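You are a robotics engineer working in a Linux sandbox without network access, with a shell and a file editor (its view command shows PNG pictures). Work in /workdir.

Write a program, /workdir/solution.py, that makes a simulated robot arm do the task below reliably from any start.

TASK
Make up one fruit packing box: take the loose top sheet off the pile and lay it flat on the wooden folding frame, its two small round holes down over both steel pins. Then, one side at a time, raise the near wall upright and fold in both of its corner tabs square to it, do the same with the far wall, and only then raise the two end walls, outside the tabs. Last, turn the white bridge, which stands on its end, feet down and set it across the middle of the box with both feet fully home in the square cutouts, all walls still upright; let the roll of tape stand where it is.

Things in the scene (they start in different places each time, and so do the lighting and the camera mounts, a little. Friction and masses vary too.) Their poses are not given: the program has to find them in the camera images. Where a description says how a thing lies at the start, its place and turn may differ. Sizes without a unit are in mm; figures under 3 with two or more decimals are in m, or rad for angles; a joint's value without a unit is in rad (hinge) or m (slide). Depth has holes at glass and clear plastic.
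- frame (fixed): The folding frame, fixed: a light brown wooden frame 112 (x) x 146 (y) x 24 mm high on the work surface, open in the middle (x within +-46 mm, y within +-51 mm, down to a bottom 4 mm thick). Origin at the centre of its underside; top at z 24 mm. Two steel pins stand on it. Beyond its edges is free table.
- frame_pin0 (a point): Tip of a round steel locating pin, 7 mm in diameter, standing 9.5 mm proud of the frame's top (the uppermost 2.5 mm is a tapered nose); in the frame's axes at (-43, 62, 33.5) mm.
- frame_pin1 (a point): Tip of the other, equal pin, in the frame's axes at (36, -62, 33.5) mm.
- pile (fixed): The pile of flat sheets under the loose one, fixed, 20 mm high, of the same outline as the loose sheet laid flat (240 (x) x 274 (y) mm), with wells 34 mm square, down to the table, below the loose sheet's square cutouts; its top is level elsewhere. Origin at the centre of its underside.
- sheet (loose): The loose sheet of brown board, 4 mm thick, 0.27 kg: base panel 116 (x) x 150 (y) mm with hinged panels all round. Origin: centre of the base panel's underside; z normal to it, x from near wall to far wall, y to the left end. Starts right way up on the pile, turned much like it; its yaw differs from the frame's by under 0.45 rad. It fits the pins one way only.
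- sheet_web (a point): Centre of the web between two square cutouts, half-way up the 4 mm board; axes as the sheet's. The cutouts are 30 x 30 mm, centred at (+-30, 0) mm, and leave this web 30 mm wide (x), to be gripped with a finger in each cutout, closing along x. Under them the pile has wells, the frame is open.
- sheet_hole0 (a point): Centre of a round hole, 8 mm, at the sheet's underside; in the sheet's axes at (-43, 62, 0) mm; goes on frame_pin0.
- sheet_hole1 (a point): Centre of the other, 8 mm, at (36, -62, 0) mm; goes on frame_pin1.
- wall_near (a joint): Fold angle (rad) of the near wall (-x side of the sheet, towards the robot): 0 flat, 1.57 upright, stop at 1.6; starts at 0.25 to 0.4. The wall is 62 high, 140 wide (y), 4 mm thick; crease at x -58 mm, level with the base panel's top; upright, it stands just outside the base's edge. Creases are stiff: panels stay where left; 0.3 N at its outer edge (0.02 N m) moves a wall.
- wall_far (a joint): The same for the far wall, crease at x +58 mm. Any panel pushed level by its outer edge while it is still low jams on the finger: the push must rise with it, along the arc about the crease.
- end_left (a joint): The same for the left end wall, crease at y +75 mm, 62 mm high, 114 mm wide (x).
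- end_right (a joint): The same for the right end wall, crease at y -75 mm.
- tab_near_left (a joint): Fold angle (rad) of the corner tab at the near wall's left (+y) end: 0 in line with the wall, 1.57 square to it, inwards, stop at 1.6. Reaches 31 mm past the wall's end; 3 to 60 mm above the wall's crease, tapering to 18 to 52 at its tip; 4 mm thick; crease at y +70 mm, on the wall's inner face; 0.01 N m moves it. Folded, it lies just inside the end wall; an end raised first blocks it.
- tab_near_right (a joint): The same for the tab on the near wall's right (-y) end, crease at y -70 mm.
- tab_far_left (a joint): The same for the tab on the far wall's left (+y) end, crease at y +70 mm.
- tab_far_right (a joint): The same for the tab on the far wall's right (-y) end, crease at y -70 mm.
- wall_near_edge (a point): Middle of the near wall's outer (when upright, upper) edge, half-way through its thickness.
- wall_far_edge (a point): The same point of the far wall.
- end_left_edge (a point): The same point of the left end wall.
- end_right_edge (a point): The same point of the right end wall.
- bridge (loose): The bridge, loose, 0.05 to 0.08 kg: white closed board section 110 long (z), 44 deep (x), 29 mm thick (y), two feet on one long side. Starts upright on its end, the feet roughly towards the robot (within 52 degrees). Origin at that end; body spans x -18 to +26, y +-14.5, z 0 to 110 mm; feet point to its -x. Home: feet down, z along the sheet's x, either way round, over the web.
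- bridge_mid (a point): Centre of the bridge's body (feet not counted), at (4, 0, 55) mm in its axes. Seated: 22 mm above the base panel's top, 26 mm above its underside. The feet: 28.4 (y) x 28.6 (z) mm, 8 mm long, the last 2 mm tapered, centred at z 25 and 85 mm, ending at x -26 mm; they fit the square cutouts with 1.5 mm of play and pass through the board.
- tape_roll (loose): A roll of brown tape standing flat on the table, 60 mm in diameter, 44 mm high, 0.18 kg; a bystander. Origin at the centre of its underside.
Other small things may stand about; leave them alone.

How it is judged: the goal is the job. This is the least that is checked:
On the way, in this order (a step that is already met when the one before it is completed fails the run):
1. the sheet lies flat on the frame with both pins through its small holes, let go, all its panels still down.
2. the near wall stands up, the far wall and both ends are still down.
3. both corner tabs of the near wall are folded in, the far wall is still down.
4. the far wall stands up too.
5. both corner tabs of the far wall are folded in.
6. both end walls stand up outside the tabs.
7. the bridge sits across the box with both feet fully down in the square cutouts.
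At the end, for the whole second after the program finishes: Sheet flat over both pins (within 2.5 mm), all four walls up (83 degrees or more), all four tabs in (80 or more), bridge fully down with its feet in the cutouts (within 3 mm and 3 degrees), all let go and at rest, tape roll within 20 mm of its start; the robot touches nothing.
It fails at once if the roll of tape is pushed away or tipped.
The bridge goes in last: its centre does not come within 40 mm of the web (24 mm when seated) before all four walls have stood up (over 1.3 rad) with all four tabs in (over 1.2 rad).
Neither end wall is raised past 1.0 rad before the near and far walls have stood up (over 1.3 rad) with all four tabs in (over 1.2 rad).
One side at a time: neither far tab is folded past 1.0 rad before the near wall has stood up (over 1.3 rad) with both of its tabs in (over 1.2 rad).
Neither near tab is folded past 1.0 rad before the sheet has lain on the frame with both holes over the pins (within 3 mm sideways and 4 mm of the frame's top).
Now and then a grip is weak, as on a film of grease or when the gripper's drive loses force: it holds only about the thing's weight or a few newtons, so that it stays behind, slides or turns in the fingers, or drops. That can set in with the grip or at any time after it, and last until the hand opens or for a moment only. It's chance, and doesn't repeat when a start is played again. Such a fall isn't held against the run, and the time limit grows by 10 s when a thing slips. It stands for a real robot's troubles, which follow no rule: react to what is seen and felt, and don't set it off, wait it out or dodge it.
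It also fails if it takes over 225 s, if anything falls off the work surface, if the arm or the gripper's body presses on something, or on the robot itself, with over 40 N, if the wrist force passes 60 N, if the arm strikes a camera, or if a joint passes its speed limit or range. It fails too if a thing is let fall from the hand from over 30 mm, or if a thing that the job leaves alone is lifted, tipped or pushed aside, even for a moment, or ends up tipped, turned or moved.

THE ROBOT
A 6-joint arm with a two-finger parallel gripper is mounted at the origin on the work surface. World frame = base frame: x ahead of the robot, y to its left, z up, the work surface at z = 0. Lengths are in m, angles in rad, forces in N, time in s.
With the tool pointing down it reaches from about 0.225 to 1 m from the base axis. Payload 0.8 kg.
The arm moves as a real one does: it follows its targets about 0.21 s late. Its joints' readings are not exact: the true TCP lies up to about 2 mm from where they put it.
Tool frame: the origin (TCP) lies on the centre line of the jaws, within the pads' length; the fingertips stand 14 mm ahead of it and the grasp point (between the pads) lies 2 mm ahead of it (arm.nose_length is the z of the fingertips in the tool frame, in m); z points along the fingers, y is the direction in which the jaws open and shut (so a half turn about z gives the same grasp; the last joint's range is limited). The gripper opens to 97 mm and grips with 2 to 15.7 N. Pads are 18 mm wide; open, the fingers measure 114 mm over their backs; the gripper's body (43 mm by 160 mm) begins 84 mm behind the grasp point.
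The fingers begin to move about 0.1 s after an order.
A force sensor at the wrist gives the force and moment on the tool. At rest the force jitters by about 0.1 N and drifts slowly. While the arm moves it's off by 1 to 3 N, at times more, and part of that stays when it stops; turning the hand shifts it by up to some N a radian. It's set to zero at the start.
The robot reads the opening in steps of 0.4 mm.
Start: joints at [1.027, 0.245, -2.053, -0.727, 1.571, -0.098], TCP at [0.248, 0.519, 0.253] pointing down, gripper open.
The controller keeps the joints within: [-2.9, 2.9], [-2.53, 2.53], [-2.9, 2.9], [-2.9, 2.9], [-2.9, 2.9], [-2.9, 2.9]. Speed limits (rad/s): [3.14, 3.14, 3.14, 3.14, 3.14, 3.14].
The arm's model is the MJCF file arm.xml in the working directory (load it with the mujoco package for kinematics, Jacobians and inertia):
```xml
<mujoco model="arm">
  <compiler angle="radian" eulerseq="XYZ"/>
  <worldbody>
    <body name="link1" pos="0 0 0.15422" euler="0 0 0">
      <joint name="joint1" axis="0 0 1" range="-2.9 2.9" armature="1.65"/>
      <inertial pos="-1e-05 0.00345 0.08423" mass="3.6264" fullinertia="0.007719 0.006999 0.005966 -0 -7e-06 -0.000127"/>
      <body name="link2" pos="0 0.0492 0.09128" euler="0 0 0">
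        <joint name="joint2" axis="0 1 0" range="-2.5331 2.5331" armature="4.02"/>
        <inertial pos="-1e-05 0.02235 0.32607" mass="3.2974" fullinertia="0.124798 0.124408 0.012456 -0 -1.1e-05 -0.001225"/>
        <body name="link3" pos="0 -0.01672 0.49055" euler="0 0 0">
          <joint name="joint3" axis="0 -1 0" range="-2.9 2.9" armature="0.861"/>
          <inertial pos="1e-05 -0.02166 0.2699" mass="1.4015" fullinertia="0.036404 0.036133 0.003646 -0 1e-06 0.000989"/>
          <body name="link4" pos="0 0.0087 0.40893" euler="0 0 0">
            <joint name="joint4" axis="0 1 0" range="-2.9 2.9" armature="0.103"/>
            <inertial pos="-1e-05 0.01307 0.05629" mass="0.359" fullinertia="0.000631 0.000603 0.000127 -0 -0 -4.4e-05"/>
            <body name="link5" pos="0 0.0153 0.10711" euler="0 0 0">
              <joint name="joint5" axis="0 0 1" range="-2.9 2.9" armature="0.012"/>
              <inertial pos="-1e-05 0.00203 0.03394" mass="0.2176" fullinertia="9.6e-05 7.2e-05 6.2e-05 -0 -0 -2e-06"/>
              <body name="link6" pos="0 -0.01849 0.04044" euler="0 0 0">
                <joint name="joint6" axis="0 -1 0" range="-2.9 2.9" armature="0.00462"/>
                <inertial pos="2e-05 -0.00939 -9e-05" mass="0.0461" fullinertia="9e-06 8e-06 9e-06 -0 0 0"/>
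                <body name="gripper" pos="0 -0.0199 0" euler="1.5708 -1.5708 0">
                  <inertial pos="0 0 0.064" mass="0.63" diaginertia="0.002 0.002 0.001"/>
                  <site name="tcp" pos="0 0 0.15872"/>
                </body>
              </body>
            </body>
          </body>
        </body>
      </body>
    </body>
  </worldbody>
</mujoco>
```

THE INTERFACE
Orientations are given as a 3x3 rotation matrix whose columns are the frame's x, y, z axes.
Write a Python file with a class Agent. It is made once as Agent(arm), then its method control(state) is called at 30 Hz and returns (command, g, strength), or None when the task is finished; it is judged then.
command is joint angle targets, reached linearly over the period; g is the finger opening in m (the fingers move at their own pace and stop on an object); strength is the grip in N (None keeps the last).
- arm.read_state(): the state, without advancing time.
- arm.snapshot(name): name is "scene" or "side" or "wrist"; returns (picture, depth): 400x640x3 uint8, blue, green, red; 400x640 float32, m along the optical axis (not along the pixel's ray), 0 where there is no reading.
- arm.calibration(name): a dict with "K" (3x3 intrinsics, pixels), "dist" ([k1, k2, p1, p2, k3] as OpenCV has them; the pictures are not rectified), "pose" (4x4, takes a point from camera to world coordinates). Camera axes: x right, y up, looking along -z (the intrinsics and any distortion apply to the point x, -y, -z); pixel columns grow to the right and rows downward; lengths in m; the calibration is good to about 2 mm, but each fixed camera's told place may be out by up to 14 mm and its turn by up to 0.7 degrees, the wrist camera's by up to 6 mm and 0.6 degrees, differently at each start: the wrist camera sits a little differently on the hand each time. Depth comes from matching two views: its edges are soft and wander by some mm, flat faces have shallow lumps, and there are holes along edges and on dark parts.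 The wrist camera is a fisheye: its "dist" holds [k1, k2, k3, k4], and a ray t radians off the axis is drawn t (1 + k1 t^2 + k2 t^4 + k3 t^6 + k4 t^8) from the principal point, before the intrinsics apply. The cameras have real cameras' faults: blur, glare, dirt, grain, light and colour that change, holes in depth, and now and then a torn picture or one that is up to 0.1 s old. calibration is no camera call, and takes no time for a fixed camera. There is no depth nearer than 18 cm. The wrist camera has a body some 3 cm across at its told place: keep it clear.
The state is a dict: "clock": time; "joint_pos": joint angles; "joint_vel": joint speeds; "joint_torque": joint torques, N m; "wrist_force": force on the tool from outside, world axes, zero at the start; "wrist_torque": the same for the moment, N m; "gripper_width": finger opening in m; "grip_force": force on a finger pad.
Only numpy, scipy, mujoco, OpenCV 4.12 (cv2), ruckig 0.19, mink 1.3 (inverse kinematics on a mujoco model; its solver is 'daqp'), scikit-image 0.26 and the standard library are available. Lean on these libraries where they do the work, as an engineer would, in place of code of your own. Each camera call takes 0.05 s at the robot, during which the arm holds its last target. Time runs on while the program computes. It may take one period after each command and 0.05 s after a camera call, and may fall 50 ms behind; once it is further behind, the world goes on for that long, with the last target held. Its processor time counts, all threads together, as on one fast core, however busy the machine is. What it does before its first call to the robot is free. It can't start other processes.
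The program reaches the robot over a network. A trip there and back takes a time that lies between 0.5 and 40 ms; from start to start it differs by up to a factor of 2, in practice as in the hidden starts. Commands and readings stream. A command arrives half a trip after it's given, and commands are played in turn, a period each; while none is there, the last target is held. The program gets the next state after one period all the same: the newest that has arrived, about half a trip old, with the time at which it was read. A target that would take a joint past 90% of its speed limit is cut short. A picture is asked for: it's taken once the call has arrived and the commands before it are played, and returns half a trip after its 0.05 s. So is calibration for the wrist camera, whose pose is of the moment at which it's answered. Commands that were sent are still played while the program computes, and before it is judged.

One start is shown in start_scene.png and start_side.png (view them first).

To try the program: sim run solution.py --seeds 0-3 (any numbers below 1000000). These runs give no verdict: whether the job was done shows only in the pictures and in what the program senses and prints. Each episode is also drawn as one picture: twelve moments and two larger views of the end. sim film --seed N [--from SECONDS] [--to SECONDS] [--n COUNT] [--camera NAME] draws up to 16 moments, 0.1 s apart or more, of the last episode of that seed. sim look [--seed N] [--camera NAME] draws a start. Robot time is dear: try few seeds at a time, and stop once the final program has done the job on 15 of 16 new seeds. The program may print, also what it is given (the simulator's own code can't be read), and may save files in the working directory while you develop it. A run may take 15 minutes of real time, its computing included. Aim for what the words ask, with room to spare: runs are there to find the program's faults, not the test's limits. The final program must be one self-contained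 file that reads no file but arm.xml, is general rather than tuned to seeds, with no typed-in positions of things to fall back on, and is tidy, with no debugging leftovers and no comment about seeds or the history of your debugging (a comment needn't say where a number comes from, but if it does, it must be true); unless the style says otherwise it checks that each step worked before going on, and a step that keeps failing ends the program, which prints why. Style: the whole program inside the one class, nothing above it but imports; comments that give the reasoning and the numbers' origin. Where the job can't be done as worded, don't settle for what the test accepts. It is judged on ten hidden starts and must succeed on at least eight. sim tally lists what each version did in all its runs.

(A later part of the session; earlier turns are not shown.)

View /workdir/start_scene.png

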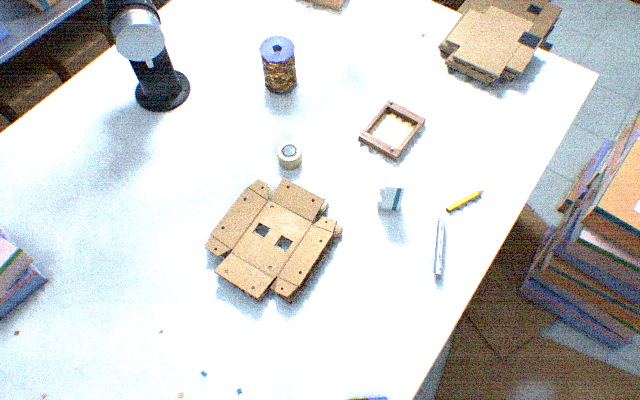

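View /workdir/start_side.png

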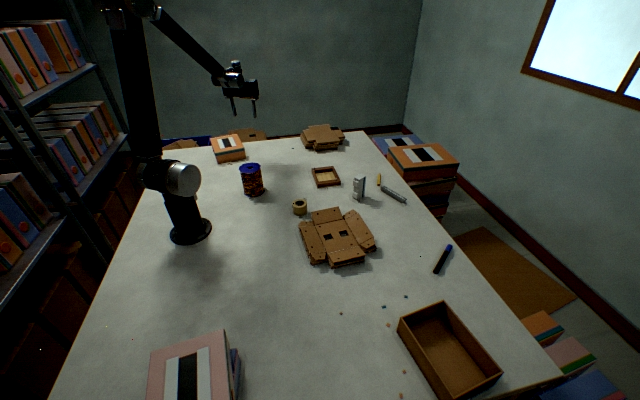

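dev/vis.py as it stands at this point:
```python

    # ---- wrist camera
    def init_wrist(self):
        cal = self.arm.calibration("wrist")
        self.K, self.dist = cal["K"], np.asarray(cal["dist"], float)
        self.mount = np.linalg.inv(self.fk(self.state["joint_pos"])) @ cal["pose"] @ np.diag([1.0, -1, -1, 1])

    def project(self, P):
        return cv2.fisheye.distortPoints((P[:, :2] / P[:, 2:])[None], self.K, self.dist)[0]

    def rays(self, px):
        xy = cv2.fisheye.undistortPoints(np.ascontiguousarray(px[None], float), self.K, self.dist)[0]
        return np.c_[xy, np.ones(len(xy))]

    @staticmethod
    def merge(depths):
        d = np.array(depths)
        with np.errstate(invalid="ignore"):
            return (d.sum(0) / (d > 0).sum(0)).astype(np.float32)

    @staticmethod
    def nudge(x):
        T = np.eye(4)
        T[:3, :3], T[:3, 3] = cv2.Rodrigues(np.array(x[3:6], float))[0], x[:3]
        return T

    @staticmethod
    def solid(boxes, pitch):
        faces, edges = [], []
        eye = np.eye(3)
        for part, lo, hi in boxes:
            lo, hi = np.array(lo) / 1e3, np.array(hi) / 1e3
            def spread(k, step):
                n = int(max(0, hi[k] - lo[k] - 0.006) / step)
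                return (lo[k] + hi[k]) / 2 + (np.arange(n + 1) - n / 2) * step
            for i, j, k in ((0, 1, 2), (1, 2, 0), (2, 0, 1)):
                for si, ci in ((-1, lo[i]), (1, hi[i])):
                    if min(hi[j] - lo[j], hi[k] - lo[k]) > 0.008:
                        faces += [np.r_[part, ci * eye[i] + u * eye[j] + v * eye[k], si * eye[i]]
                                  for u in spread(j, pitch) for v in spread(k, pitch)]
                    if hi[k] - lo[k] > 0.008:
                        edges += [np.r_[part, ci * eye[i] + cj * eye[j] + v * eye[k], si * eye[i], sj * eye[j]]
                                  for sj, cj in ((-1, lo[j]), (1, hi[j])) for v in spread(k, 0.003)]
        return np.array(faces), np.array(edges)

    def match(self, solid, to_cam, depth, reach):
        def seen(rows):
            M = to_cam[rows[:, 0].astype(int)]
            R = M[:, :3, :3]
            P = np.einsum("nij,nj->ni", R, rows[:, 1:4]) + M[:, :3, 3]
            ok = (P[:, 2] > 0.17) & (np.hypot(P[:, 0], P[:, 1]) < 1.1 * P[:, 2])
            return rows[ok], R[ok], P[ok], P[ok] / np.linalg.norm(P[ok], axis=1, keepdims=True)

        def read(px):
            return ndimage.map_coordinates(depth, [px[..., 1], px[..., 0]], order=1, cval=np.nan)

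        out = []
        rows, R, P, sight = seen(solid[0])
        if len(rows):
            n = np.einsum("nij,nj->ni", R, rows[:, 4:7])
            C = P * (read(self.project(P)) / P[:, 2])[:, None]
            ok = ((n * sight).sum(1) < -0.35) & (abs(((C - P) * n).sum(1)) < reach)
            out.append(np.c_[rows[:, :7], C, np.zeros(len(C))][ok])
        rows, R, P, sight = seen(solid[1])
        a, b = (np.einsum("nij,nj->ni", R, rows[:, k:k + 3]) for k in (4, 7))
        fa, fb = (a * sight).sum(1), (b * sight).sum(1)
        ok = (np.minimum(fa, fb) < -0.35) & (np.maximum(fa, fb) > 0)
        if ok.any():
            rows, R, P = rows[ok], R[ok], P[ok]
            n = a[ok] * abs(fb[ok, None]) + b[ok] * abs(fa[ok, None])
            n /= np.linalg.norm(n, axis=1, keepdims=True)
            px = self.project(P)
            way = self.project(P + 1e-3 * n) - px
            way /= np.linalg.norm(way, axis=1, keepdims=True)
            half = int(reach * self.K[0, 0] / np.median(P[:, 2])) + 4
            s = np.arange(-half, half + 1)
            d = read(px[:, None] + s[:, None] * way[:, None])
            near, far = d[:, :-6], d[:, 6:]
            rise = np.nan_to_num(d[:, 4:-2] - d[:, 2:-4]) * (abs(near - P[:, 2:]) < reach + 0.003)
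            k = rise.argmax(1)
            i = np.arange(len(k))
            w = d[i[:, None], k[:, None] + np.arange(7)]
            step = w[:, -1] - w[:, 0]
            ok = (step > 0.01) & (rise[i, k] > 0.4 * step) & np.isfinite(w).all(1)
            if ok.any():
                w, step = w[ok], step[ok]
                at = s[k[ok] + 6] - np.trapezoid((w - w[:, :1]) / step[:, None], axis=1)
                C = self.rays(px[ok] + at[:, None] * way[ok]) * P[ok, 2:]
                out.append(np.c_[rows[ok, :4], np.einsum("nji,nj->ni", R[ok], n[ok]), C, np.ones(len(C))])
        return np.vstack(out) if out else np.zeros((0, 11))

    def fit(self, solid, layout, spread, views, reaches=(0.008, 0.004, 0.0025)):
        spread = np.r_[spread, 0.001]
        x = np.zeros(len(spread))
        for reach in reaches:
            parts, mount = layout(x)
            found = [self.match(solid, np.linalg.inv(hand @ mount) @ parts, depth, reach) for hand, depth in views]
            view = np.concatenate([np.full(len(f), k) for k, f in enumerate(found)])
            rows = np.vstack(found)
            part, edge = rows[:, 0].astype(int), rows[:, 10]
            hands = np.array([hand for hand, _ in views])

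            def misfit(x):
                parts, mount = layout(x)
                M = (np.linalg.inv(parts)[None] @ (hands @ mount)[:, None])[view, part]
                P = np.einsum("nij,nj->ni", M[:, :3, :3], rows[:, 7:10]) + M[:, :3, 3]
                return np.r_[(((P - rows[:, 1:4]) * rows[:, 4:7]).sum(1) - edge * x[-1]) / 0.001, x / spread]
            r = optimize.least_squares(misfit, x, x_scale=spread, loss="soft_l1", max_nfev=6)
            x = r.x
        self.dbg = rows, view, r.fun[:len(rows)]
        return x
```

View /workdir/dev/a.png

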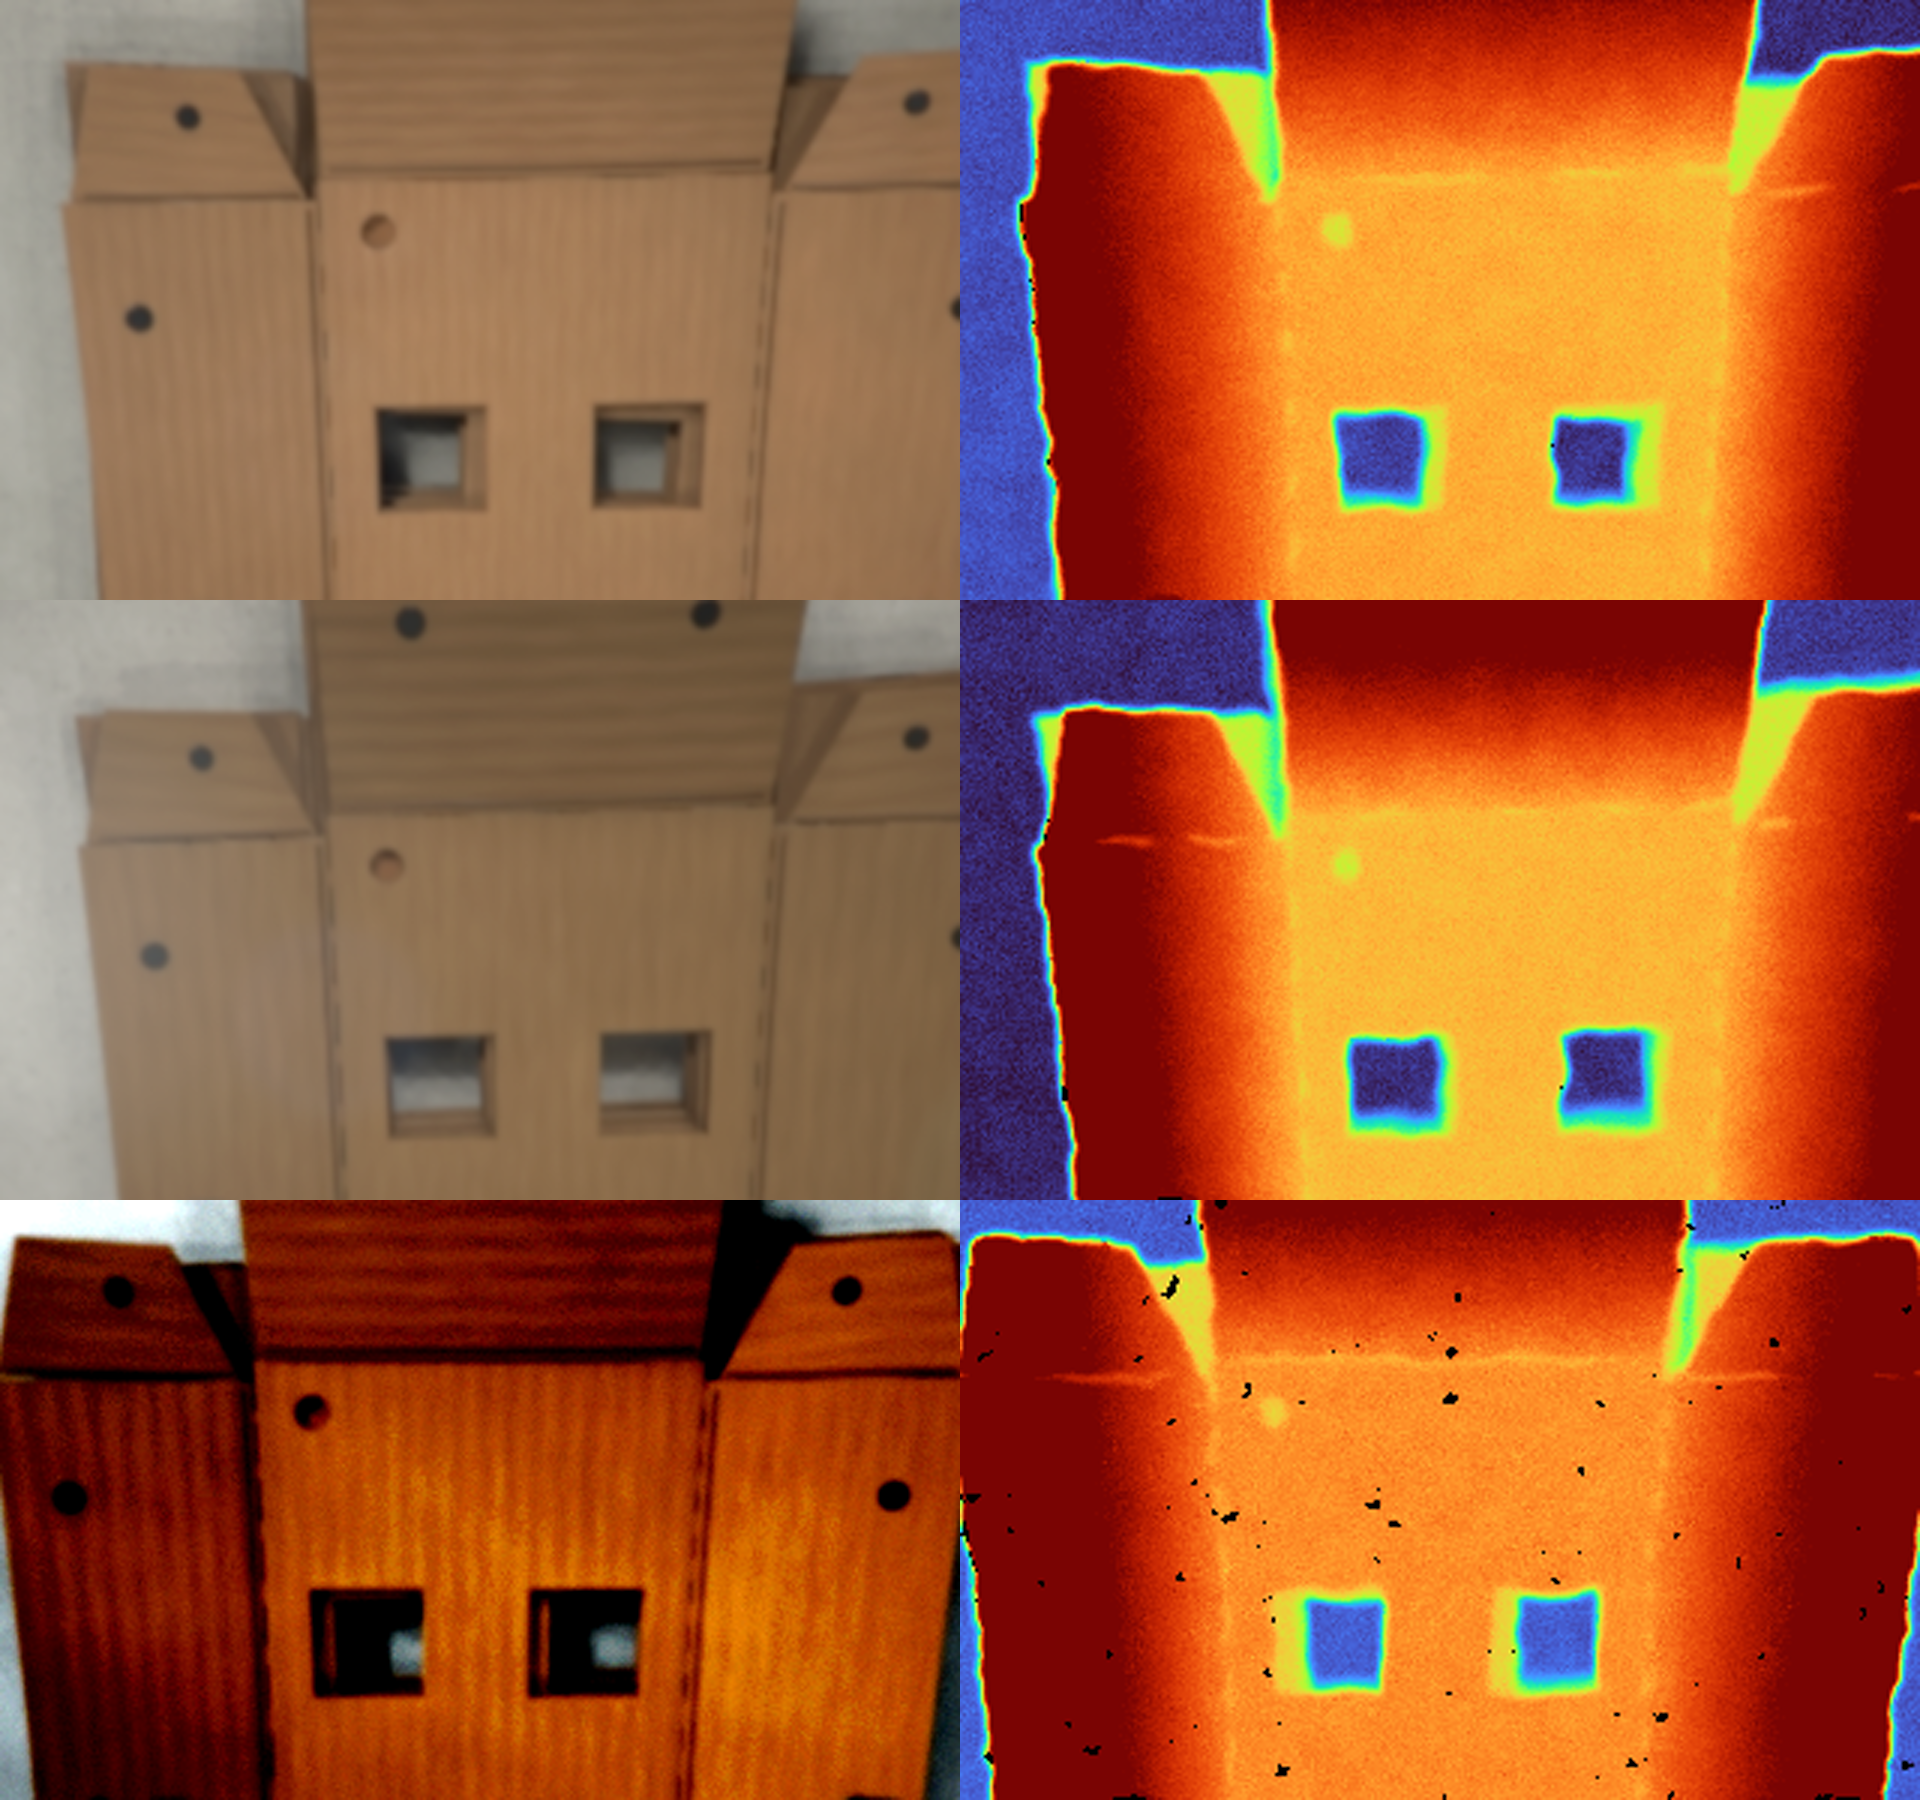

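```bash
cd /workdir; cat > solution.py <<'E'
import cv2
import mink
import mujoco
import numpy as np
import ruckig
from scipy import ndimage, optimize
from scipy.spatial.transform import Rotation


class Agent:
    DT = 1 / 30
    OPEN = 0.097
    PAD = 0.009
    BACK = 0.0085
    SIDES = (("near wall", np.pi, 0.058), ("far wall", 0.0, 0.058),
             ("left end", np.pi / 2, 0.075), ("right end", -np.pi / 2, 0.075))
    HOVER = 0.14

    class Failure(Exception):
        pass

    def __init__(self, arm):
        self.arm = arm
        cv2.setNumThreads(1)
        self.config = mink.Configuration(mujoco.MjModel.from_xml_path("arm.xml"))
        self.ik_task = mink.FrameTask("tcp", "site", position_cost=1.0, orientation_cost=0.3)
        self.opening = self.OPEN
        self.steps = None
        self.frame_solid = self.solid(
            [(0, (-56, 51, 0), (56, 73, 24)), (0, (-56, -73, 0), (56, -51, 24)),
             (0, (-56, -51, 0), (-46, 51, 24)), (0, (46, -51, 0), (56, 51, 24)),
             (0, (-44, -49, 3), (44, 49, 4))], 0.008)
        self.sheet_solid = self.solid(
            [(0, (-58, 15, 0), (58, 75, 4)), (0, (-58, -75, 0), (58, -15, 4)),
             (0, (-58, -15, 0), (-45, 15, 4)), (0, (45, -15, 0), (58, 15, 4)),
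             (0, (-15, -15, 0), (15, 15, 4))]
            + [(k + 1, (0, -w, -4), (62, w, 0)) for k, w in enumerate((70, 70, 57, 57))], 0.008)
        self.bridge_solid = self.solid(
            [(0, (-18, -14.5, 0), (26, 14.5, 110))]
            + [(0, (-26, -14.2, z - 14.3), (-18, 14.2, z + 14.3)) for z in (25, 85)], 0.004)

    def control(self, state):
        self.state = state
        if self.steps is None:
            self.q = np.array(state["joint_pos"])
            self.steps = self.job()
        try:
            next(self.steps)
        except StopIteration:
            return None
        except self.Failure as why:
            print("Stopped:", why)
            return None
        return self.q, self.opening, 15.7

    def note(self, *a):
        pass

    def job(self):
        frame, sheet, bridge = self.survey()
        yield from self.calibrate(frame)
        shift = self.frame[:2, 3] - frame[:2]
        yield from self.find_bridge(bridge[:2] + shift)
        yield from self.lay_sheet(self.pose((*(sheet[:2] + shift), 0.02), sheet[2]))
        for side in (0, 1):
            yield from self.raise_walls([side])
            yield from self.fold_tabs(side)
        yield from self.raise_walls([2, 3])
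        yield from self.seat_bridge()

    # ------------------------------------------------------------------ geometry

    @staticmethod
    def pose(p=(0, 0, 0), yaw=0.0, pitch=0.0, roll=0.0):
        T = np.eye(4)
        T[:3, :3], T[:3, 3] = Rotation.from_euler("ZYX", (yaw, pitch, roll)).as_matrix(), p
        return T

    def down(self, p, yaw=0.0, pitch=0.0):
        return self.pose(p, yaw, pitch, np.pi)

    @staticmethod
    def nudge(x):
        T = np.eye(4)
        T[:3, :3], T[:3, 3] = cv2.Rodrigues(np.array(x[3:6], float))[0], x[:3]
        return T

    @staticmethod
    def into(T, points):
        return (points - T[:3, 3]) @ T[:3, :3]

    @staticmethod
    def gap(A, B):
        D = np.linalg.inv(A) @ B
        return np.r_[D[:3, 3], Rotation.from_matrix(D[:3, :3]).as_rotvec()]

    @staticmethod
    def heading(T):
        return np.arctan2(T[1, 0], T[0, 0])

    @staticmethod
    def at_height(T, z):
        T = T.copy()
        T[2, 3] = z
        return T

    def crease(self, side):
        _, yaw, out = self.SIDES[side]
        return self.pose(yaw=yaw) @ self.pose((out, 0, 0.004))

    # ------------------------------------------------------------------ motion

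    def fk(self, q):
        self.config.update(q)
        return self.config.get_transform_frame_to_world("tcp", "site").as_matrix()

    def ik(self, T, q):
        self.config.update(q)
        self.ik_task.set_target(mink.SE3.from_matrix(T))
        for _ in range(60):
            step = mink.solve_ik(self.config, [self.ik_task], 1.0, "daqp", damping=1e-6)
            size = np.abs(step).max()
            self.config.integrate_inplace(step * min(1, 0.3 / (size + 1e-12)), 1.0)
            if size < 1e-3:
                break
        return self.config.q.copy()

    def solve(self, T):
        azimuth = np.arctan2(T[1, 3], T[0, 3])
        twist = (azimuth - self.heading(T) + np.pi) % (2 * np.pi) - np.pi
        q = self.ik(T, np.array([azimuth, 0.25, -2.05, -0.73, 1.57, np.clip(twist, -2.8, 2.8)]))
        return q if np.abs(self.gap(T, self.fk(q))).max() < 1e-3 else None

    def profile(self, start, goal, speed, accel):
        n = len(start)
        ask = ruckig.InputParameter(n)
        ask.current_position, ask.target_position = list(start), list(goal)
        ask.max_velocity, ask.max_acceleration = list(speed), list(accel)
        ask.max_jerk = [10 * a for a in accel]
        ask.synchronization = ruckig.Synchronization.Phase
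        plan = ruckig.Trajectory(n)
        ruckig.Ruckig(n).calculate(ask, plan)
        return [np.array(plan.at_time(min(t, plan.duration))[0])
                for t in np.arange(self.DT, plan.duration + self.DT, self.DT)]

    def swing(self, T):
        goal = self.solve(T)
        if goal is None:
            raise self.Failure(f"the hand cannot reach {T[:3, 3].round(3)}")
        for self.q in self.profile(self.q, goal, (1.2, 1.2, 1.2, 1.8, 1.8, 2.4), (2.5, 2.5, 2.5, 5, 5, 7)):
            yield

    def glide(self, poses, speed, stop=None, accel=0.6):
        poses = [self.fk(self.q), *poses]
        legs = [self.gap(a, b) for a, b in zip(poses, poses[1:])]
        ends = np.cumsum([0] + [max(np.linalg.norm(g[:3]), 0.15 * np.linalg.norm(g[3:]), 1e-6) for g in legs])
        for (s,) in self.profile([0.0], ends[-1:], [speed], [accel]):
            k = min(max(np.searchsorted(ends, s) - 1, 0), len(legs) - 1)
            self.q = self.ik(poses[k] @ self.nudge(legs[k] * (s - ends[k]) / (ends[k + 1] - ends[k])), self.q)
            yield
            if stop and stop():
                self.q = np.array(self.state["joint_pos"])
                return False
        return True

    def settle(self, stop=None):
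        for _ in range(24):
            yield
            if stop and stop():
                self.q = np.array(self.state["joint_pos"])
                return False
            if np.abs(self.state["joint_pos"] - self.q).max() < 0.0006:
                break
        return True

    def wait(self, seconds):
        for _ in range(round(seconds / self.DT)):
            yield

    def rise(self, z):
        T = self.fk(self.q)
        if T[2, 3] < z:
            yield from self.glide([self.at_height(T, z)], 0.3, accel=1.2)

    def pressed(self, limit):
        rest = np.array(self.state["wrist_force"])
        return lambda: np.linalg.norm(self.state["wrist_force"] - rest) > limit

    def feel(self, T, speed, limit):
        stop = self.pressed(limit)
        return (yield from self.glide([T], speed, stop)) and (yield from self.settle(stop))

    def fingers(self, opening):
        self.opening = opening
        widths = []
        while len(widths) < 9 or (np.ptp(widths[-4:]) > 0.0005 and len(widths) < 60):
            widths.append(self.state["gripper_width"])
            yield
        return widths[-1]

    # ------------------------------------------------------------------ seeing

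    def depth(self, name, shots):
        d = np.array([self.arm.snapshot(name)[1] for _ in range(shots)])
        with np.errstate(invalid="ignore"):
            return d.sum(0) / (d > 0).sum(0, dtype=np.float32)

    def scene_points(self):
        cal = self.arm.calibration("scene")
        d = self.depth("scene", 3)
        v, u = np.nonzero(d > 0)
        xy = cv2.undistortPoints(np.c_[u, v][None].astype(float), cal["K"], cal["dist"])[:, 0]
        P = (np.c_[xy, np.ones(len(u))] * d[v, u, None] * (1, -1, -1)) @ cal["pose"][:3, :3].T + cal["pose"][:3, 3]
        P = P[(P[:, 0] > 0.1) & (P[:, 0] < 0.9) & (abs(P[:, 1]) < 0.6) & (P[:, 2] > -0.05)]
        some = P[::7]
        A = np.c_[some[:, :2], np.ones(len(some))]
        table = abs(some[:, 2] - np.median(some[:, 2])) < 0.015
        for band in (0.01, 0.006, 0.004):
            plane = np.linalg.lstsq(A[table], some[table, 2], rcond=None)[0]
            table = abs(A @ plane - some[:, 2]) < band
        P[:, 2] -= P[:, :2] @ plane[:2] + plane[2]
        return P

    @staticmethod
    def locate(points, shape, half, yaws, cell):
        low = points[:, :2].min(0) - half
        index = ((points[:, :2] - low) / cell).astype(int)
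        n = int(half / cell)
        heights = np.full(index.max(0) + n + 1, -1, np.float32)
        np.maximum.at(heights, tuple(index.T), points[:, 2].astype(np.float32))
        heights = np.where(heights > -1, heights, cv2.medianBlur(heights, 3)).clip(0, None)
        X, Y = np.mgrid[-n:n + 1, -n:n + 1] * cell
        found = []
        for yaw in yaws:
            want = shape(np.cos(yaw) * X + np.sin(yaw) * Y, np.cos(yaw) * Y - np.sin(yaw) * X).astype(np.float32)
            mask = np.isfinite(want).astype(np.float32)
            cost = cv2.matchTemplate(heights, np.nan_to_num(want), cv2.TM_SQDIFF, mask=mask)
            best = np.unravel_index(cost.argmin(), cost.shape)
            found.append((np.sqrt(max(cost.min(), 0) / mask.sum()), *(low + (np.array(best) + n + 0.5) * cell), yaw))
        return np.array(min(found)[1:]), min(found)[0]

    @staticmethod
    def frame_shape(x, y):
        x, y = abs(x), abs(y)
        h = np.where((x < 0.046) & (y < 0.051), 0.004, 0.024 * ((x < 0.056) & (y < 0.073)))
        return np.where((x < 0.08) & (y < 0.097), h, np.nan)

    @staticmethod
    def sheet_shape(x, y):
        x, y = abs(x), abs(y)
        h = 0.024 + 0.33 * np.maximum(0, np.maximum(x - 0.058, (y - 0.075) * (x < 0.058)))
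        h = h * (((x < 0.118) & (y < 0.1)) | ((x < 0.057) & (y < 0.135)))
        return np.where((x < 0.135) & (y < 0.15), h, np.nan)

    @staticmethod
    def post_shape(x, y):
        r = np.hypot(x, y)
        return np.where(r < 0.016, 0.105, np.where(abs(r - 0.041) < 0.006, 0, np.nan))

    @staticmethod
    def bridge_shape(x, y):
        h = np.where(x > -0.018, 0.11, 0.099) * ((abs(x) < 0.026) & (abs(y) < 0.0145))
        return np.where((abs(x) < 0.034) & (abs(y) < 0.024), h, np.nan)

    def survey(self):
        points = self.scene_points()
        yaws = np.arange(-0.9, 0.91, 0.1)
        frame, a = self.locate(points, self.frame_shape, 0.12, yaws, 0.005)
        sheet, b = self.locate(points, self.sheet_shape, 0.17, yaws, 0.005)
        bridge, c = self.locate(points, self.post_shape, 0.05, [0.0], 0.005)
        self.note("survey", frame, sheet, bridge, a, b, c)
        tall = points[(points[:, 2] > 0.06) & (points[:, 2] < 0.3)][::10]
        self.tall = tall[np.linalg.norm(tall[:, :2] - bridge[:2], axis=1) > 0.1]
        return frame, sheet, bridge

    def project(self, P):
        return cv2.fisheye.distortPoints((P[:, :2] / P[:, 2:])[None], self.K, self.dist)[0]

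    def rays(self, pixels):
        xy = cv2.fisheye.undistortPoints(np.ascontiguousarray(pixels[None], float), self.K, self.dist)[0]
        return np.c_[xy, np.ones(len(xy))]

    def look(self, T, shots=4):
        yield from self.swing(T)
        yield from self.settle()
        yield from self.wait(0.1)
        depth = self.depth("wrist", shots)
        return self.fk((self.state["joint_pos"] + self.arm.read_state()["joint_pos"]) / 2), depth

    def points(self, view, every=1):
        camera = view[0] @ self.mount
        P = (self.grid[::every, ::every] * view[1][::every, ::every, None]).reshape(-1, 3)
        return P[P[:, 2] > 0.17] @ camera[:3, :3].T + camera[:3, 3]

    @staticmethod
    def solid(boxes, pitch):
        faces, edges, axis = [], [], np.eye(3)
        for part, lo, hi in boxes:
            lo, hi = np.array(lo) / 1e3, np.array(hi) / 1e3
            size = hi - lo

            def spread(k, step):
                n = int(max(0, size[k] - 0.006) / step)
                return (lo[k] + hi[k]) / 2 + (np.arange(n + 1) - n / 2) * step

            for i, j, k in ((0, 1, 2), (1, 2, 0), (2, 0, 1)):
                for si, ci in ((-1, lo[i]), (1, hi[i])):
                    if min(size[j], size[k]) > 0.007:
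                        faces += [np.r_[part, ci * axis[i] + u * axis[j] + v * axis[k], si * axis[i]]
                                  for u in spread(j, pitch) for v in spread(k, pitch)]
                    if size[k] > 0.007:
                        edges += [np.r_[part, ci * axis[i] + cj * axis[j] + v * axis[k], si * axis[i], sj * axis[j]]
                                  for sj, cj in ((-1, lo[j]), (1, hi[j])) for v in spread(k, 0.003)]
        return np.array(faces), np.array(edges)

    def match(self, solid, to_camera, depth, reach):
        def in_view(rows):
            M = to_camera[rows[:, 0].astype(int)]
            R = M[:, :3, :3]
            P = np.einsum("nij,nj->ni", R, rows[:, 1:4]) + M[:, :3, 3]
            ok = (P[:, 2] > 0.17) & (np.hypot(P[:, 0], P[:, 1]) < 1.1 * P[:, 2])
            return rows[ok], R[ok], P[ok], P[ok] / np.linalg.norm(P[ok], axis=1, keepdims=True)

        def read(pixels):
            return ndimage.map_coordinates(depth, [pixels[..., 1], pixels[..., 0]], order=1, cval=np.nan)

        pairs = [np.zeros((0, 11))]
        rows, R, P, sight = in_view(solid[0])
        if len(rows):
            normal = np.einsum("nij,nj->ni", R, rows[:, 4:7])
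            seen = P * (read(self.project(P)) / P[:, 2])[:, None]
            ok = ((normal * sight).sum(1) < -0.35) & (abs(((seen - P) * normal).sum(1)) < reach)
            pairs.append(np.c_[rows, seen, np.zeros(len(rows))][ok])

        rows, R, P, sight = in_view(solid[1])
        a, b = (np.einsum("nij,nj->ni", R, rows[:, k:k + 3]) for k in (4, 7))
        fa, fb = (a * sight).sum(1), (b * sight).sum(1)
        ok = (np.minimum(fa, fb) < -0.35) & (np.maximum(fa, fb) > 0)
        if ok.any():
            rows, R, P = rows[ok], R[ok], P[ok]
            normal = a[ok] * abs(fb[ok, None]) + b[ok] * abs(fa[ok, None])
            normal /= np.linalg.norm(normal, axis=1, keepdims=True)
            pixels = self.project(P)
            outward = self.project(P + 1e-3 * normal) - pixels
            outward /= np.linalg.norm(outward, axis=1, keepdims=True)
            half = int(reach * self.K[0, 0] / np.median(P[:, 2])) + 4
            along = np.arange(-half, half + 1)
            d = read(pixels[:, None] + along[:, None] * outward[:, None])
            slope = np.nan_to_num(d[:, 4:-2] - d[:, 2:-4]) * (abs(d[:, :-6] - P[:, 2:]) < reach + 0.003)
            k = slope.argmax(1)
            window = np.take_along_axis(d, k[:, None] + np.arange(7), 1)
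            step = window[:, -1] - window[:, 0]
            ok = (step > 0.01) & (slope.max(1) > 0.4 * step) & np.isfinite(window).all(1)
            if ok.any():
                at = along[k[ok] + 6] - np.trapezoid((window[ok] - window[ok, :1]) / step[ok, None], axis=1)
                seen = self.rays(pixels[ok] + at[:, None] * outward[ok]) * P[ok, 2:]
                pairs.append(np.c_[rows[ok, :4], np.einsum("nji,nj->ni", R[ok], normal[ok]), seen, np.ones(len(at))])
        return np.vstack(pairs)

    def fit(self, solid, layout, spread, views, reaches):
        spread = np.r_[spread, 0.0003]
        x = np.zeros(len(spread))
        hands = np.array([hand for hand, _ in views])
        for reach in reaches:
            parts, mount = layout(x)
            found = [self.match(solid, np.linalg.inv(hand @ mount) @ parts, depth, reach) for hand, depth in views]
            view = np.repeat(np.arange(len(views)), [len(f) for f in found])
            rows = np.vstack(found)
            part, edge = rows[:, 0].astype(int), rows[:, 10]

            def misfit(x):
                parts, mount = layout(x)
                M = (np.linalg.inv(parts)[None] @ (hands @ mount)[:, None])[view, part]
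                P = np.einsum("nij,nj->ni", M[:, :3, :3], rows[:, 7:10]) + M[:, :3, 3]
                return np.r_[(((P - rows[:, 1:4]) * rows[:, 4:7]).sum(1) - edge * x[-1]) / 0.001, x / spread]

            result = optimize.least_squares(misfit, x, x_scale=spread, loss="soft_l1", max_nfev=6)
            x = result.x
        good = abs(result.fun[:len(rows)]) < 1.5
        return x, np.array([(good & (edge == 0)).sum(), (good & (edge == 1)).sum()]) / len(views)

    def calibrate(self, coarse):
        cal = self.arm.calibration("wrist")
        self.K, self.dist = cal["K"], np.asarray(cal["dist"], float)
        told = self.mount = np.linalg.inv(self.fk(self.state["joint_pos"])) @ cal["pose"] @ np.diag([1.0, -1, -1, 1])
        self.grid = self.rays(np.mgrid[:400, :640][::-1].reshape(2, -1).T).reshape(400, 640, 3).astype(np.float32)
        guess = self.pose((*coarse[:2], 0), coarse[2])
        yield from self.swing(guess @ self.down((0, 0, 0.25), np.pi / 2))
        views = [(yield from self.look(guess @ self.down((0, 0, 0.15), np.pi / 2)))]
        points = self.points(views[0], 2)
        points = points[np.abs(self.into(guess, points)[:, :2]).max(1) < 0.13]
        near, _ = self.locate(points, self.frame_shape, 0.12, coarse[2] + np.arange(-0.15, 0.16, 0.05), 0.003)
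        guess = self.pose((*near[:2], 0), near[2])
        for T in (self.down((-0.02, 0, 0.12), -np.pi / 2), self.down((-0.07, 0, 0.1), 0, -0.8),
                  self.down((-0.02, 0, 0.11))):
            views.append((yield from self.look(guess @ T)))

        def layout(x):
            return (guess @ self.nudge(x))[None], told @ self.nudge(x[6:])

        x, support = self.fit(self.frame_solid, layout, [0.02, 0.02, 0.002, 0.01, 0.01, 0.1] + [0.004] * 3 + [0.007] * 3,
                              views, (0.015, 0.012, 0.006, 0.003, 0.003))
        (self.frame,), self.mount = layout(x)
        self.note("calibrate", x * 1e3, support)
        self.seat = self.frame @ self.pose((0, 0, 0.024))

    # ------------------------------------------------------------------ the sheet

    def fit_sheet(self, guess, views, reaches=(0.02, 0.015, 0.008, 0.004, 0.003)):
        creases = [self.crease(side) for side in range(4)]

        def layout(x):
            base = guess @ self.nudge(x)
            walls = [base @ crease @ self.nudge((0, 0, 0, 0, -0.32 - a, 0)) for crease, a in zip(creases, x[6:])]
            return np.array([base, *walls]), self.mount

        x, support = self.fit(self.sheet_solid, layout, [0.02, 0.02, 0.01, 0.1, 0.1, 0.1] + [0.2] * 4, views, reaches)
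        self.walls = 0.32 + x[6:10]
        self.note("sheet", x * 1e3, support)
        return guess @ self.nudge(x)

    def route(self, start, goal):
        corners = np.array([(x, y, 0.11) for x in (-0.026, 0, 0.026) for y in (-0.0145, 0.0145)])
        obstacles = np.vstack([corners @ self.bridge[:3, :3].T + self.bridge[:3, 3], self.tall])
        a, b = (np.r_[T[:2, 3], self.heading(T)] for T in (start, goal))

        def room(x, y, yaw):
            p = np.abs(self.into(self.pose((x, y, 0), yaw), obstacles)[:, :2])
            return min(np.linalg.norm((p - half).clip(0), axis=1).min() for half in ((0.12, 0.101), (0.057, 0.137)))

        s = np.linspace(0, 1, 21)[:, None]
        bow = np.array([b[1] - a[1], a[0] - b[0], 0]) / max(np.hypot(*(b - a)[:2]), 0.3) * np.sin(np.pi * s)
        need = min(0.015, 0.8 * room(*a), 0.8 * room(*b))
        for swerve in sorted(np.arange(-0.16, 0.161, 0.02), key=abs):
            path = a + s * (b - a) + swerve * bow
            if min(room(*p) for p in path) > need:
                self.note("route", swerve, need)
                return [self.pose((x, y, 0.062), yaw) for x, y, yaw in path]
        self.note("route high")
        return [self.pose((x, y, 0.135), yaw) for x, y, yaw in a + s * (b - a)]

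    def lay_sheet(self, sheet):
        grip = self.down((0, 0, 0), np.pi / 2)
        above = self.pose((0, 0, 0.14)) @ grip
        for _ in range(3):
            view = yield from self.look(sheet @ self.pose((0, 0, 0.02)) @ above)
            sheet = self.fit_sheet(sheet, [view])
            view = yield from self.look(sheet @ self.pose((0, -0.01, -0.015)) @ above)
            sheet = self.fit_sheet(sheet, [view])
            self.opening = 0.05
            yield from self.glide([sheet @ self.pose((0, 0, 0.025)) @ grip], 0.2)
            yield from self.settle()
            ok = yield from self.feel(sheet @ grip, 0.03, 8)
            self.note("in", ok, self.state["wrist_force"])
            width = yield from self.fingers(0)
            self.note("grip", width, self.state["wrist_force"])
            path = self.route(sheet, self.seat)
            yield from self.glide([path[0] @ grip], 0.15)
            self.note("lifted", self.state["gripper_width"], self.state["wrist_force"])
            yield from self.glide([T @ grip for T in path], 0.35)
            yield from self.glide([self.seat @ self.pose((0, 0, 0.014)) @ grip], 0.1)
            yield from self.settle()
            self.note("over", self.state["gripper_width"], self.state["wrist_force"])
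            ok = yield from self.feel(self.seat @ grip, 0.015, 8)
            self.note("down", ok, self.state["wrist_force"], self.gap(self.seat @ grip, self.fk(self.q)) * 1e3)
            yield from self.fingers(0.045)
            yield from self.rise(0.08)
            self.opening = self.OPEN
            view = yield from self.look(self.seat @ above)
            sheet = self.fit_sheet(self.seat, [view])
            off = self.gap(self.seat, sheet)
            if np.abs(off[:3]).max() < 0.002 and np.abs(off[3:]).max() < 0.02:
                return
        raise self.Failure("the sheet would not go down over the pins")

    # ------------------------------------------------------------------ folding

    def inspect(self):
        yield from self.rise(self.HOVER)
        view = yield from self.look(self.seat @ self.down((-0.045, 0, 0.135)), 3)
        points = self.into(self.seat, self.points(view))
        points = points[(np.abs(points[:, :2]).max(1) < 0.15) & (points[:, 2] > 0.01)]
        self.tabs = {}
        for side in range(4):
            u, v, w = self.into(self.crease(side), points).T
            rim = (abs(v) < 0.04) & (abs(np.hypot(u, w) - 0.0615) < 0.0025) & (u > -0.02)
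            angle = np.median(np.arctan2(w, u)[rim]) if rim.sum() > 30 else np.nan
            self.walls[side] = angle + 0.032 * (angle > 1)
            if side < 2 and angle > 1:
                up, v, inward = self.into(self.crease(side) @ self.pose(pitch=-self.walls[side]), points).T
                for end in (-1, 1):
                    out = end * v - 0.07
                    r, turn = np.hypot(out, inward), np.arctan2(inward, out)
                    rim = (abs(r - 0.022) < 0.008) & (abs(up - 0.06 + r * 8 / 31) < 0.003) & (abs(turn - 0.6) < 1.3)
                    self.tabs[side, end] = np.median(turn[rim] + 0.002 / r[rim]) if rim.sum() > 10 else np.nan
        self.note("inspect", np.degrees(self.walls), {k: round(float(np.degrees(v)), 1) for k, v in self.tabs.items()})
        return view

    def stroke(self, poses, away, speed):
        self.opening = 0
        yield from self.rise(self.HOVER)
        yield from self.swing(self.at_height(poses[0], self.HOVER))
        yield from self.glide(poses[:1], 0.2, accel=0.8)
        stop = self.pressed(10)
        if (yield from self.glide(poses[1:], speed, stop)):
            yield from self.settle(stop)
        clear = self.fk(self.q)
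        clear[:3, 3] += 0.008 * away
        yield from self.glide([clear], 0.1)
        yield from self.rise(self.HOVER)

    def push_wall(self, side, goal):
        lean = 0.35
        crease = self.seat @ self.crease(side)
        along = 0.025 * -np.sign(self.into(crease, self.bridge[:3, 3])[1]) * (side > 1)
        hand = self.down((0, 0, 0), 0, lean) @ self.pose((self.PAD, 0, -self.arm.nose_length))
        if side in (0, 3):
            hand = hand @ self.pose(yaw=np.pi)
        poses = []
        for a in np.linspace(self.walls[side] - 0.08, goal, 24):
            edge = 0.062 * np.array([np.cos(a), np.sin(a)]) + 0.004 * np.array([np.sin(a), -np.cos(a)])
            slope = max(a, np.pi / 2 - lean)
            x, z = edge - np.interp(a, (0.7, 1.2), (0.008, 0.012)) * np.array([np.cos(slope), np.sin(slope)])
            poses.append(crease @ self.pose((x, along, z)) @ hand)
        start = poses[0].copy()
        start[:3, 3] += 0.008 * crease[:3, 0]
        yield from self.stroke([start, *poses], crease[:3, 0], 0.06)

    def push_tab(self, side, end, goal):
        crease = self.seat @ self.crease(side)
        lean = 0.15
        hand = self.pose(roll=-end * lean) @ self.down((0, 0, 0), 0, lean) \
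            @ self.pose((self.PAD, -end * self.BACK, -self.arm.nose_length))
        if side == 0:
            hand = hand @ self.pose(yaw=np.pi)
        root = 0.03 * np.cos(self.walls[side])
        poses = []
        for a in np.linspace(min(self.tabs[side, end], 1.2) - 0.35, goal, 20):
            out, inward = 0.023 * np.cos(a) + 0.004 * np.sin(a), 0.023 * np.sin(a) - 0.004 * np.cos(a)
            poses.append(crease @ self.pose((root - inward, end * (0.07 + out), 0.03)) @ hand)
        yield from self.stroke(poses, end * crease[:3, 1], 0.04)

    def raise_walls(self, sides):
        aim = 1.55
        goals = dict.fromkeys(sides, aim)
        for _ in range(3):
            for side, goal in goals.items():
                yield from self.push_wall(side, goal)
            yield from self.inspect()
            goals = {side: goal + min(aim - self.walls[side], 0.05) for side, goal in goals.items()
                     if not self.walls[side] > 1.5}
            if not goals:
                return
        raise self.Failure("a wall would not stand up")

    def fold_tabs(self, side):
        aim = 1.56
        goals = dict.fromkeys((-1, 1), aim)
        for _ in range(3):
            for end, goal in goals.items():
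                yield from self.push_tab(side, end, goal)
            yield from self.inspect()
            goals = {end: goal + min(aim - self.tabs[side, end], 0.08) for end, goal in goals.items()
                     if not self.tabs[side, end] > 1.46}
            if not goals:
                return
        raise self.Failure("a tab would not fold in")

    # ------------------------------------------------------------------ the bridge

    def fit_bridge(self, guess, views):
        def layout(x):
            return (guess @ self.nudge(x))[None], self.mount

        x, support = self.fit(self.bridge_solid, layout, [0.01] * 3 + [0.02, 0.02, 0.1], views, (0.008, 0.005, 0.003))
        self.note("bridge", x * 1e3, support)
        return guess @ self.nudge(x)

    def find_bridge(self, xy):
        yield from self.rise(0.2)
        azimuth = np.arctan2(xy[1], xy[0])
        view = yield from self.look(self.pose((*xy, 0), azimuth) @ self.down((-0.05, 0, 0.19)))
        points = self.points(view)
        points = points[np.abs(points[:, :2] - xy).max(1) < 0.07]
        near, cost = self.locate(points, self.bridge_shape, 0.045, azimuth + np.arange(-1.3, 1.31, 0.1), 0.002)
        self.note("bridge near", near, cost)
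        self.bridge_view = view
        self.bridge = self.fit_bridge(self.pose((*near[:2], 0), near[2]), [view])

    def seat_bridge(self):
        self.opening = self.OPEN
        yield from self.find_bridge(self.bridge[:2, 3])
        lean = np.radians(40)
        grip = self.down((0.017, 0, 0.055), 0, lean) @ self.pose((0, 0, -0.002))
        view = yield from self.look(self.bridge @ grip @ self.pose((0, 0, -0.12)))
        self.fit_bridge(self.bridge, [view])
        self.bridge = self.fit_bridge(self.bridge, [view, self.bridge_view])
        home = self.seat @ self.pose((0.055, 0, 0.022), 0, -np.pi / 2)
        self.opening = 0.06
        yield from self.glide([self.bridge @ grip], 0.12)
        yield from self.settle()
        width = yield from self.fingers(0)
        self.note("grip", width, self.state["wrist_force"])
        yield from self.rise(0.17)
        yield from self.swing(self.at_height(home @ grip, 0.16))
        yield from self.glide([self.pose((0, 0, 0.076)) @ home @ grip], 0.1)
        yield from self.settle()
        self.note("over", self.state["gripper_width"], self.state["wrist_force"])
        ok = yield from self.feel(self.pose((0, 0, 0.012)) @ home @ grip, 0.05, 8)
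        self.note("in", ok, self.state["wrist_force"])
        ok = yield from self.feel(self.pose((0, 0, -0.001)) @ home @ grip, 0.015, 6)
        self.note("down", ok, self.state["wrist_force"], self.gap(self.pose((0, 0, 0)), self.fk(self.q) @ np.linalg.inv(home @ grip)) * 1e3)
        yield from self.fingers(0.05)
        yield from self.glide([self.fk(self.q) @ self.pose((0, 0, -0.06))], 0.15)
        view = yield from self.inspect()
        self.fit_bridge(home, [view])
E
cat > dev/wrap.py <<'E'


import pickle, os, time
_Base = Agent
class Agent(_Base):
    def __init__(s, arm):
        super().__init__(arm); s.log=[]; s.shots=[]; s.notes=[]; np.set_printoptions(precision=3,suppress=True,linewidth=200)
    def note(s,*a):
        print(f"{s.state['clock']:6.1f}",*a); s.notes.append((s.state['clock'],a))
    def depth(s,name,n):
        d=super().depth(name,n); s.shots.append((s.state['clock'],name,s.state['joint_pos'],(np.nan_to_num(d)*2e4).clip(0,65535).astype('u2'))); return d
    def control(s,st):
        try: r=super().control(st)
        except Exception: s.dump(); raise
        s.log.append(np.r_[st['clock'],st['joint_pos'],s.q,st['wrist_force'],st['wrist_torque'],st['gripper_width'],st['grip_force'],s.opening])
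        if r is None: s.dump()
        return r
    def dump(s):
        f=getattr(s,'frame',np.eye(4)); name=f"dev/data/r_{f[0,3]*1e3:.0f}_{f[1,3]*1e3:.0f}.pkl"; print(name)
        pickle.dump(dict(log=np.array(s.log),shots=s.shots,notes=s.notes,scene=s.arm.calibration('scene'),**{k:getattr(s,k,None) for k in ('frame','mount','K','dist','bridge','seat','tall')}),open(name,'wb'))
E
cat > dev/run.sh <<'E'
cd /workdir; cat solution.py dev/wrap.py $2 > dev/try.py; sim run dev/try.py --seeds $1
E
rm dev/data/p1_*; time bash dev/run.sh 1
```

```text
seed 1: stopped at 7.60 s: the arm or the gripper's body pressed on something with over 40 N (arm forearm on cord_spool_near0_c6) (7.6 s, 0.21 s of it while the program computed)
  peaks (forces smoothed over 0.04 s; joint_speed as a share of its limit): {'wrist_N': 2.72, 'joint_speed': 0.76}
  printed:
       0.0 survey [0.558 0.278 0.2  ] [ 0.498 -0.197 -0.   ] [0.663 0.008 0.   ] 0.0068547097 0.009886757 0.01477785
seed 1 drawn, picture: /workdir/pics/film_8_1.png
1 run

real	0m7.395s
user	0m0.020s
sys	0m0.006s
```

View /workdir/pics/film_8_1.png

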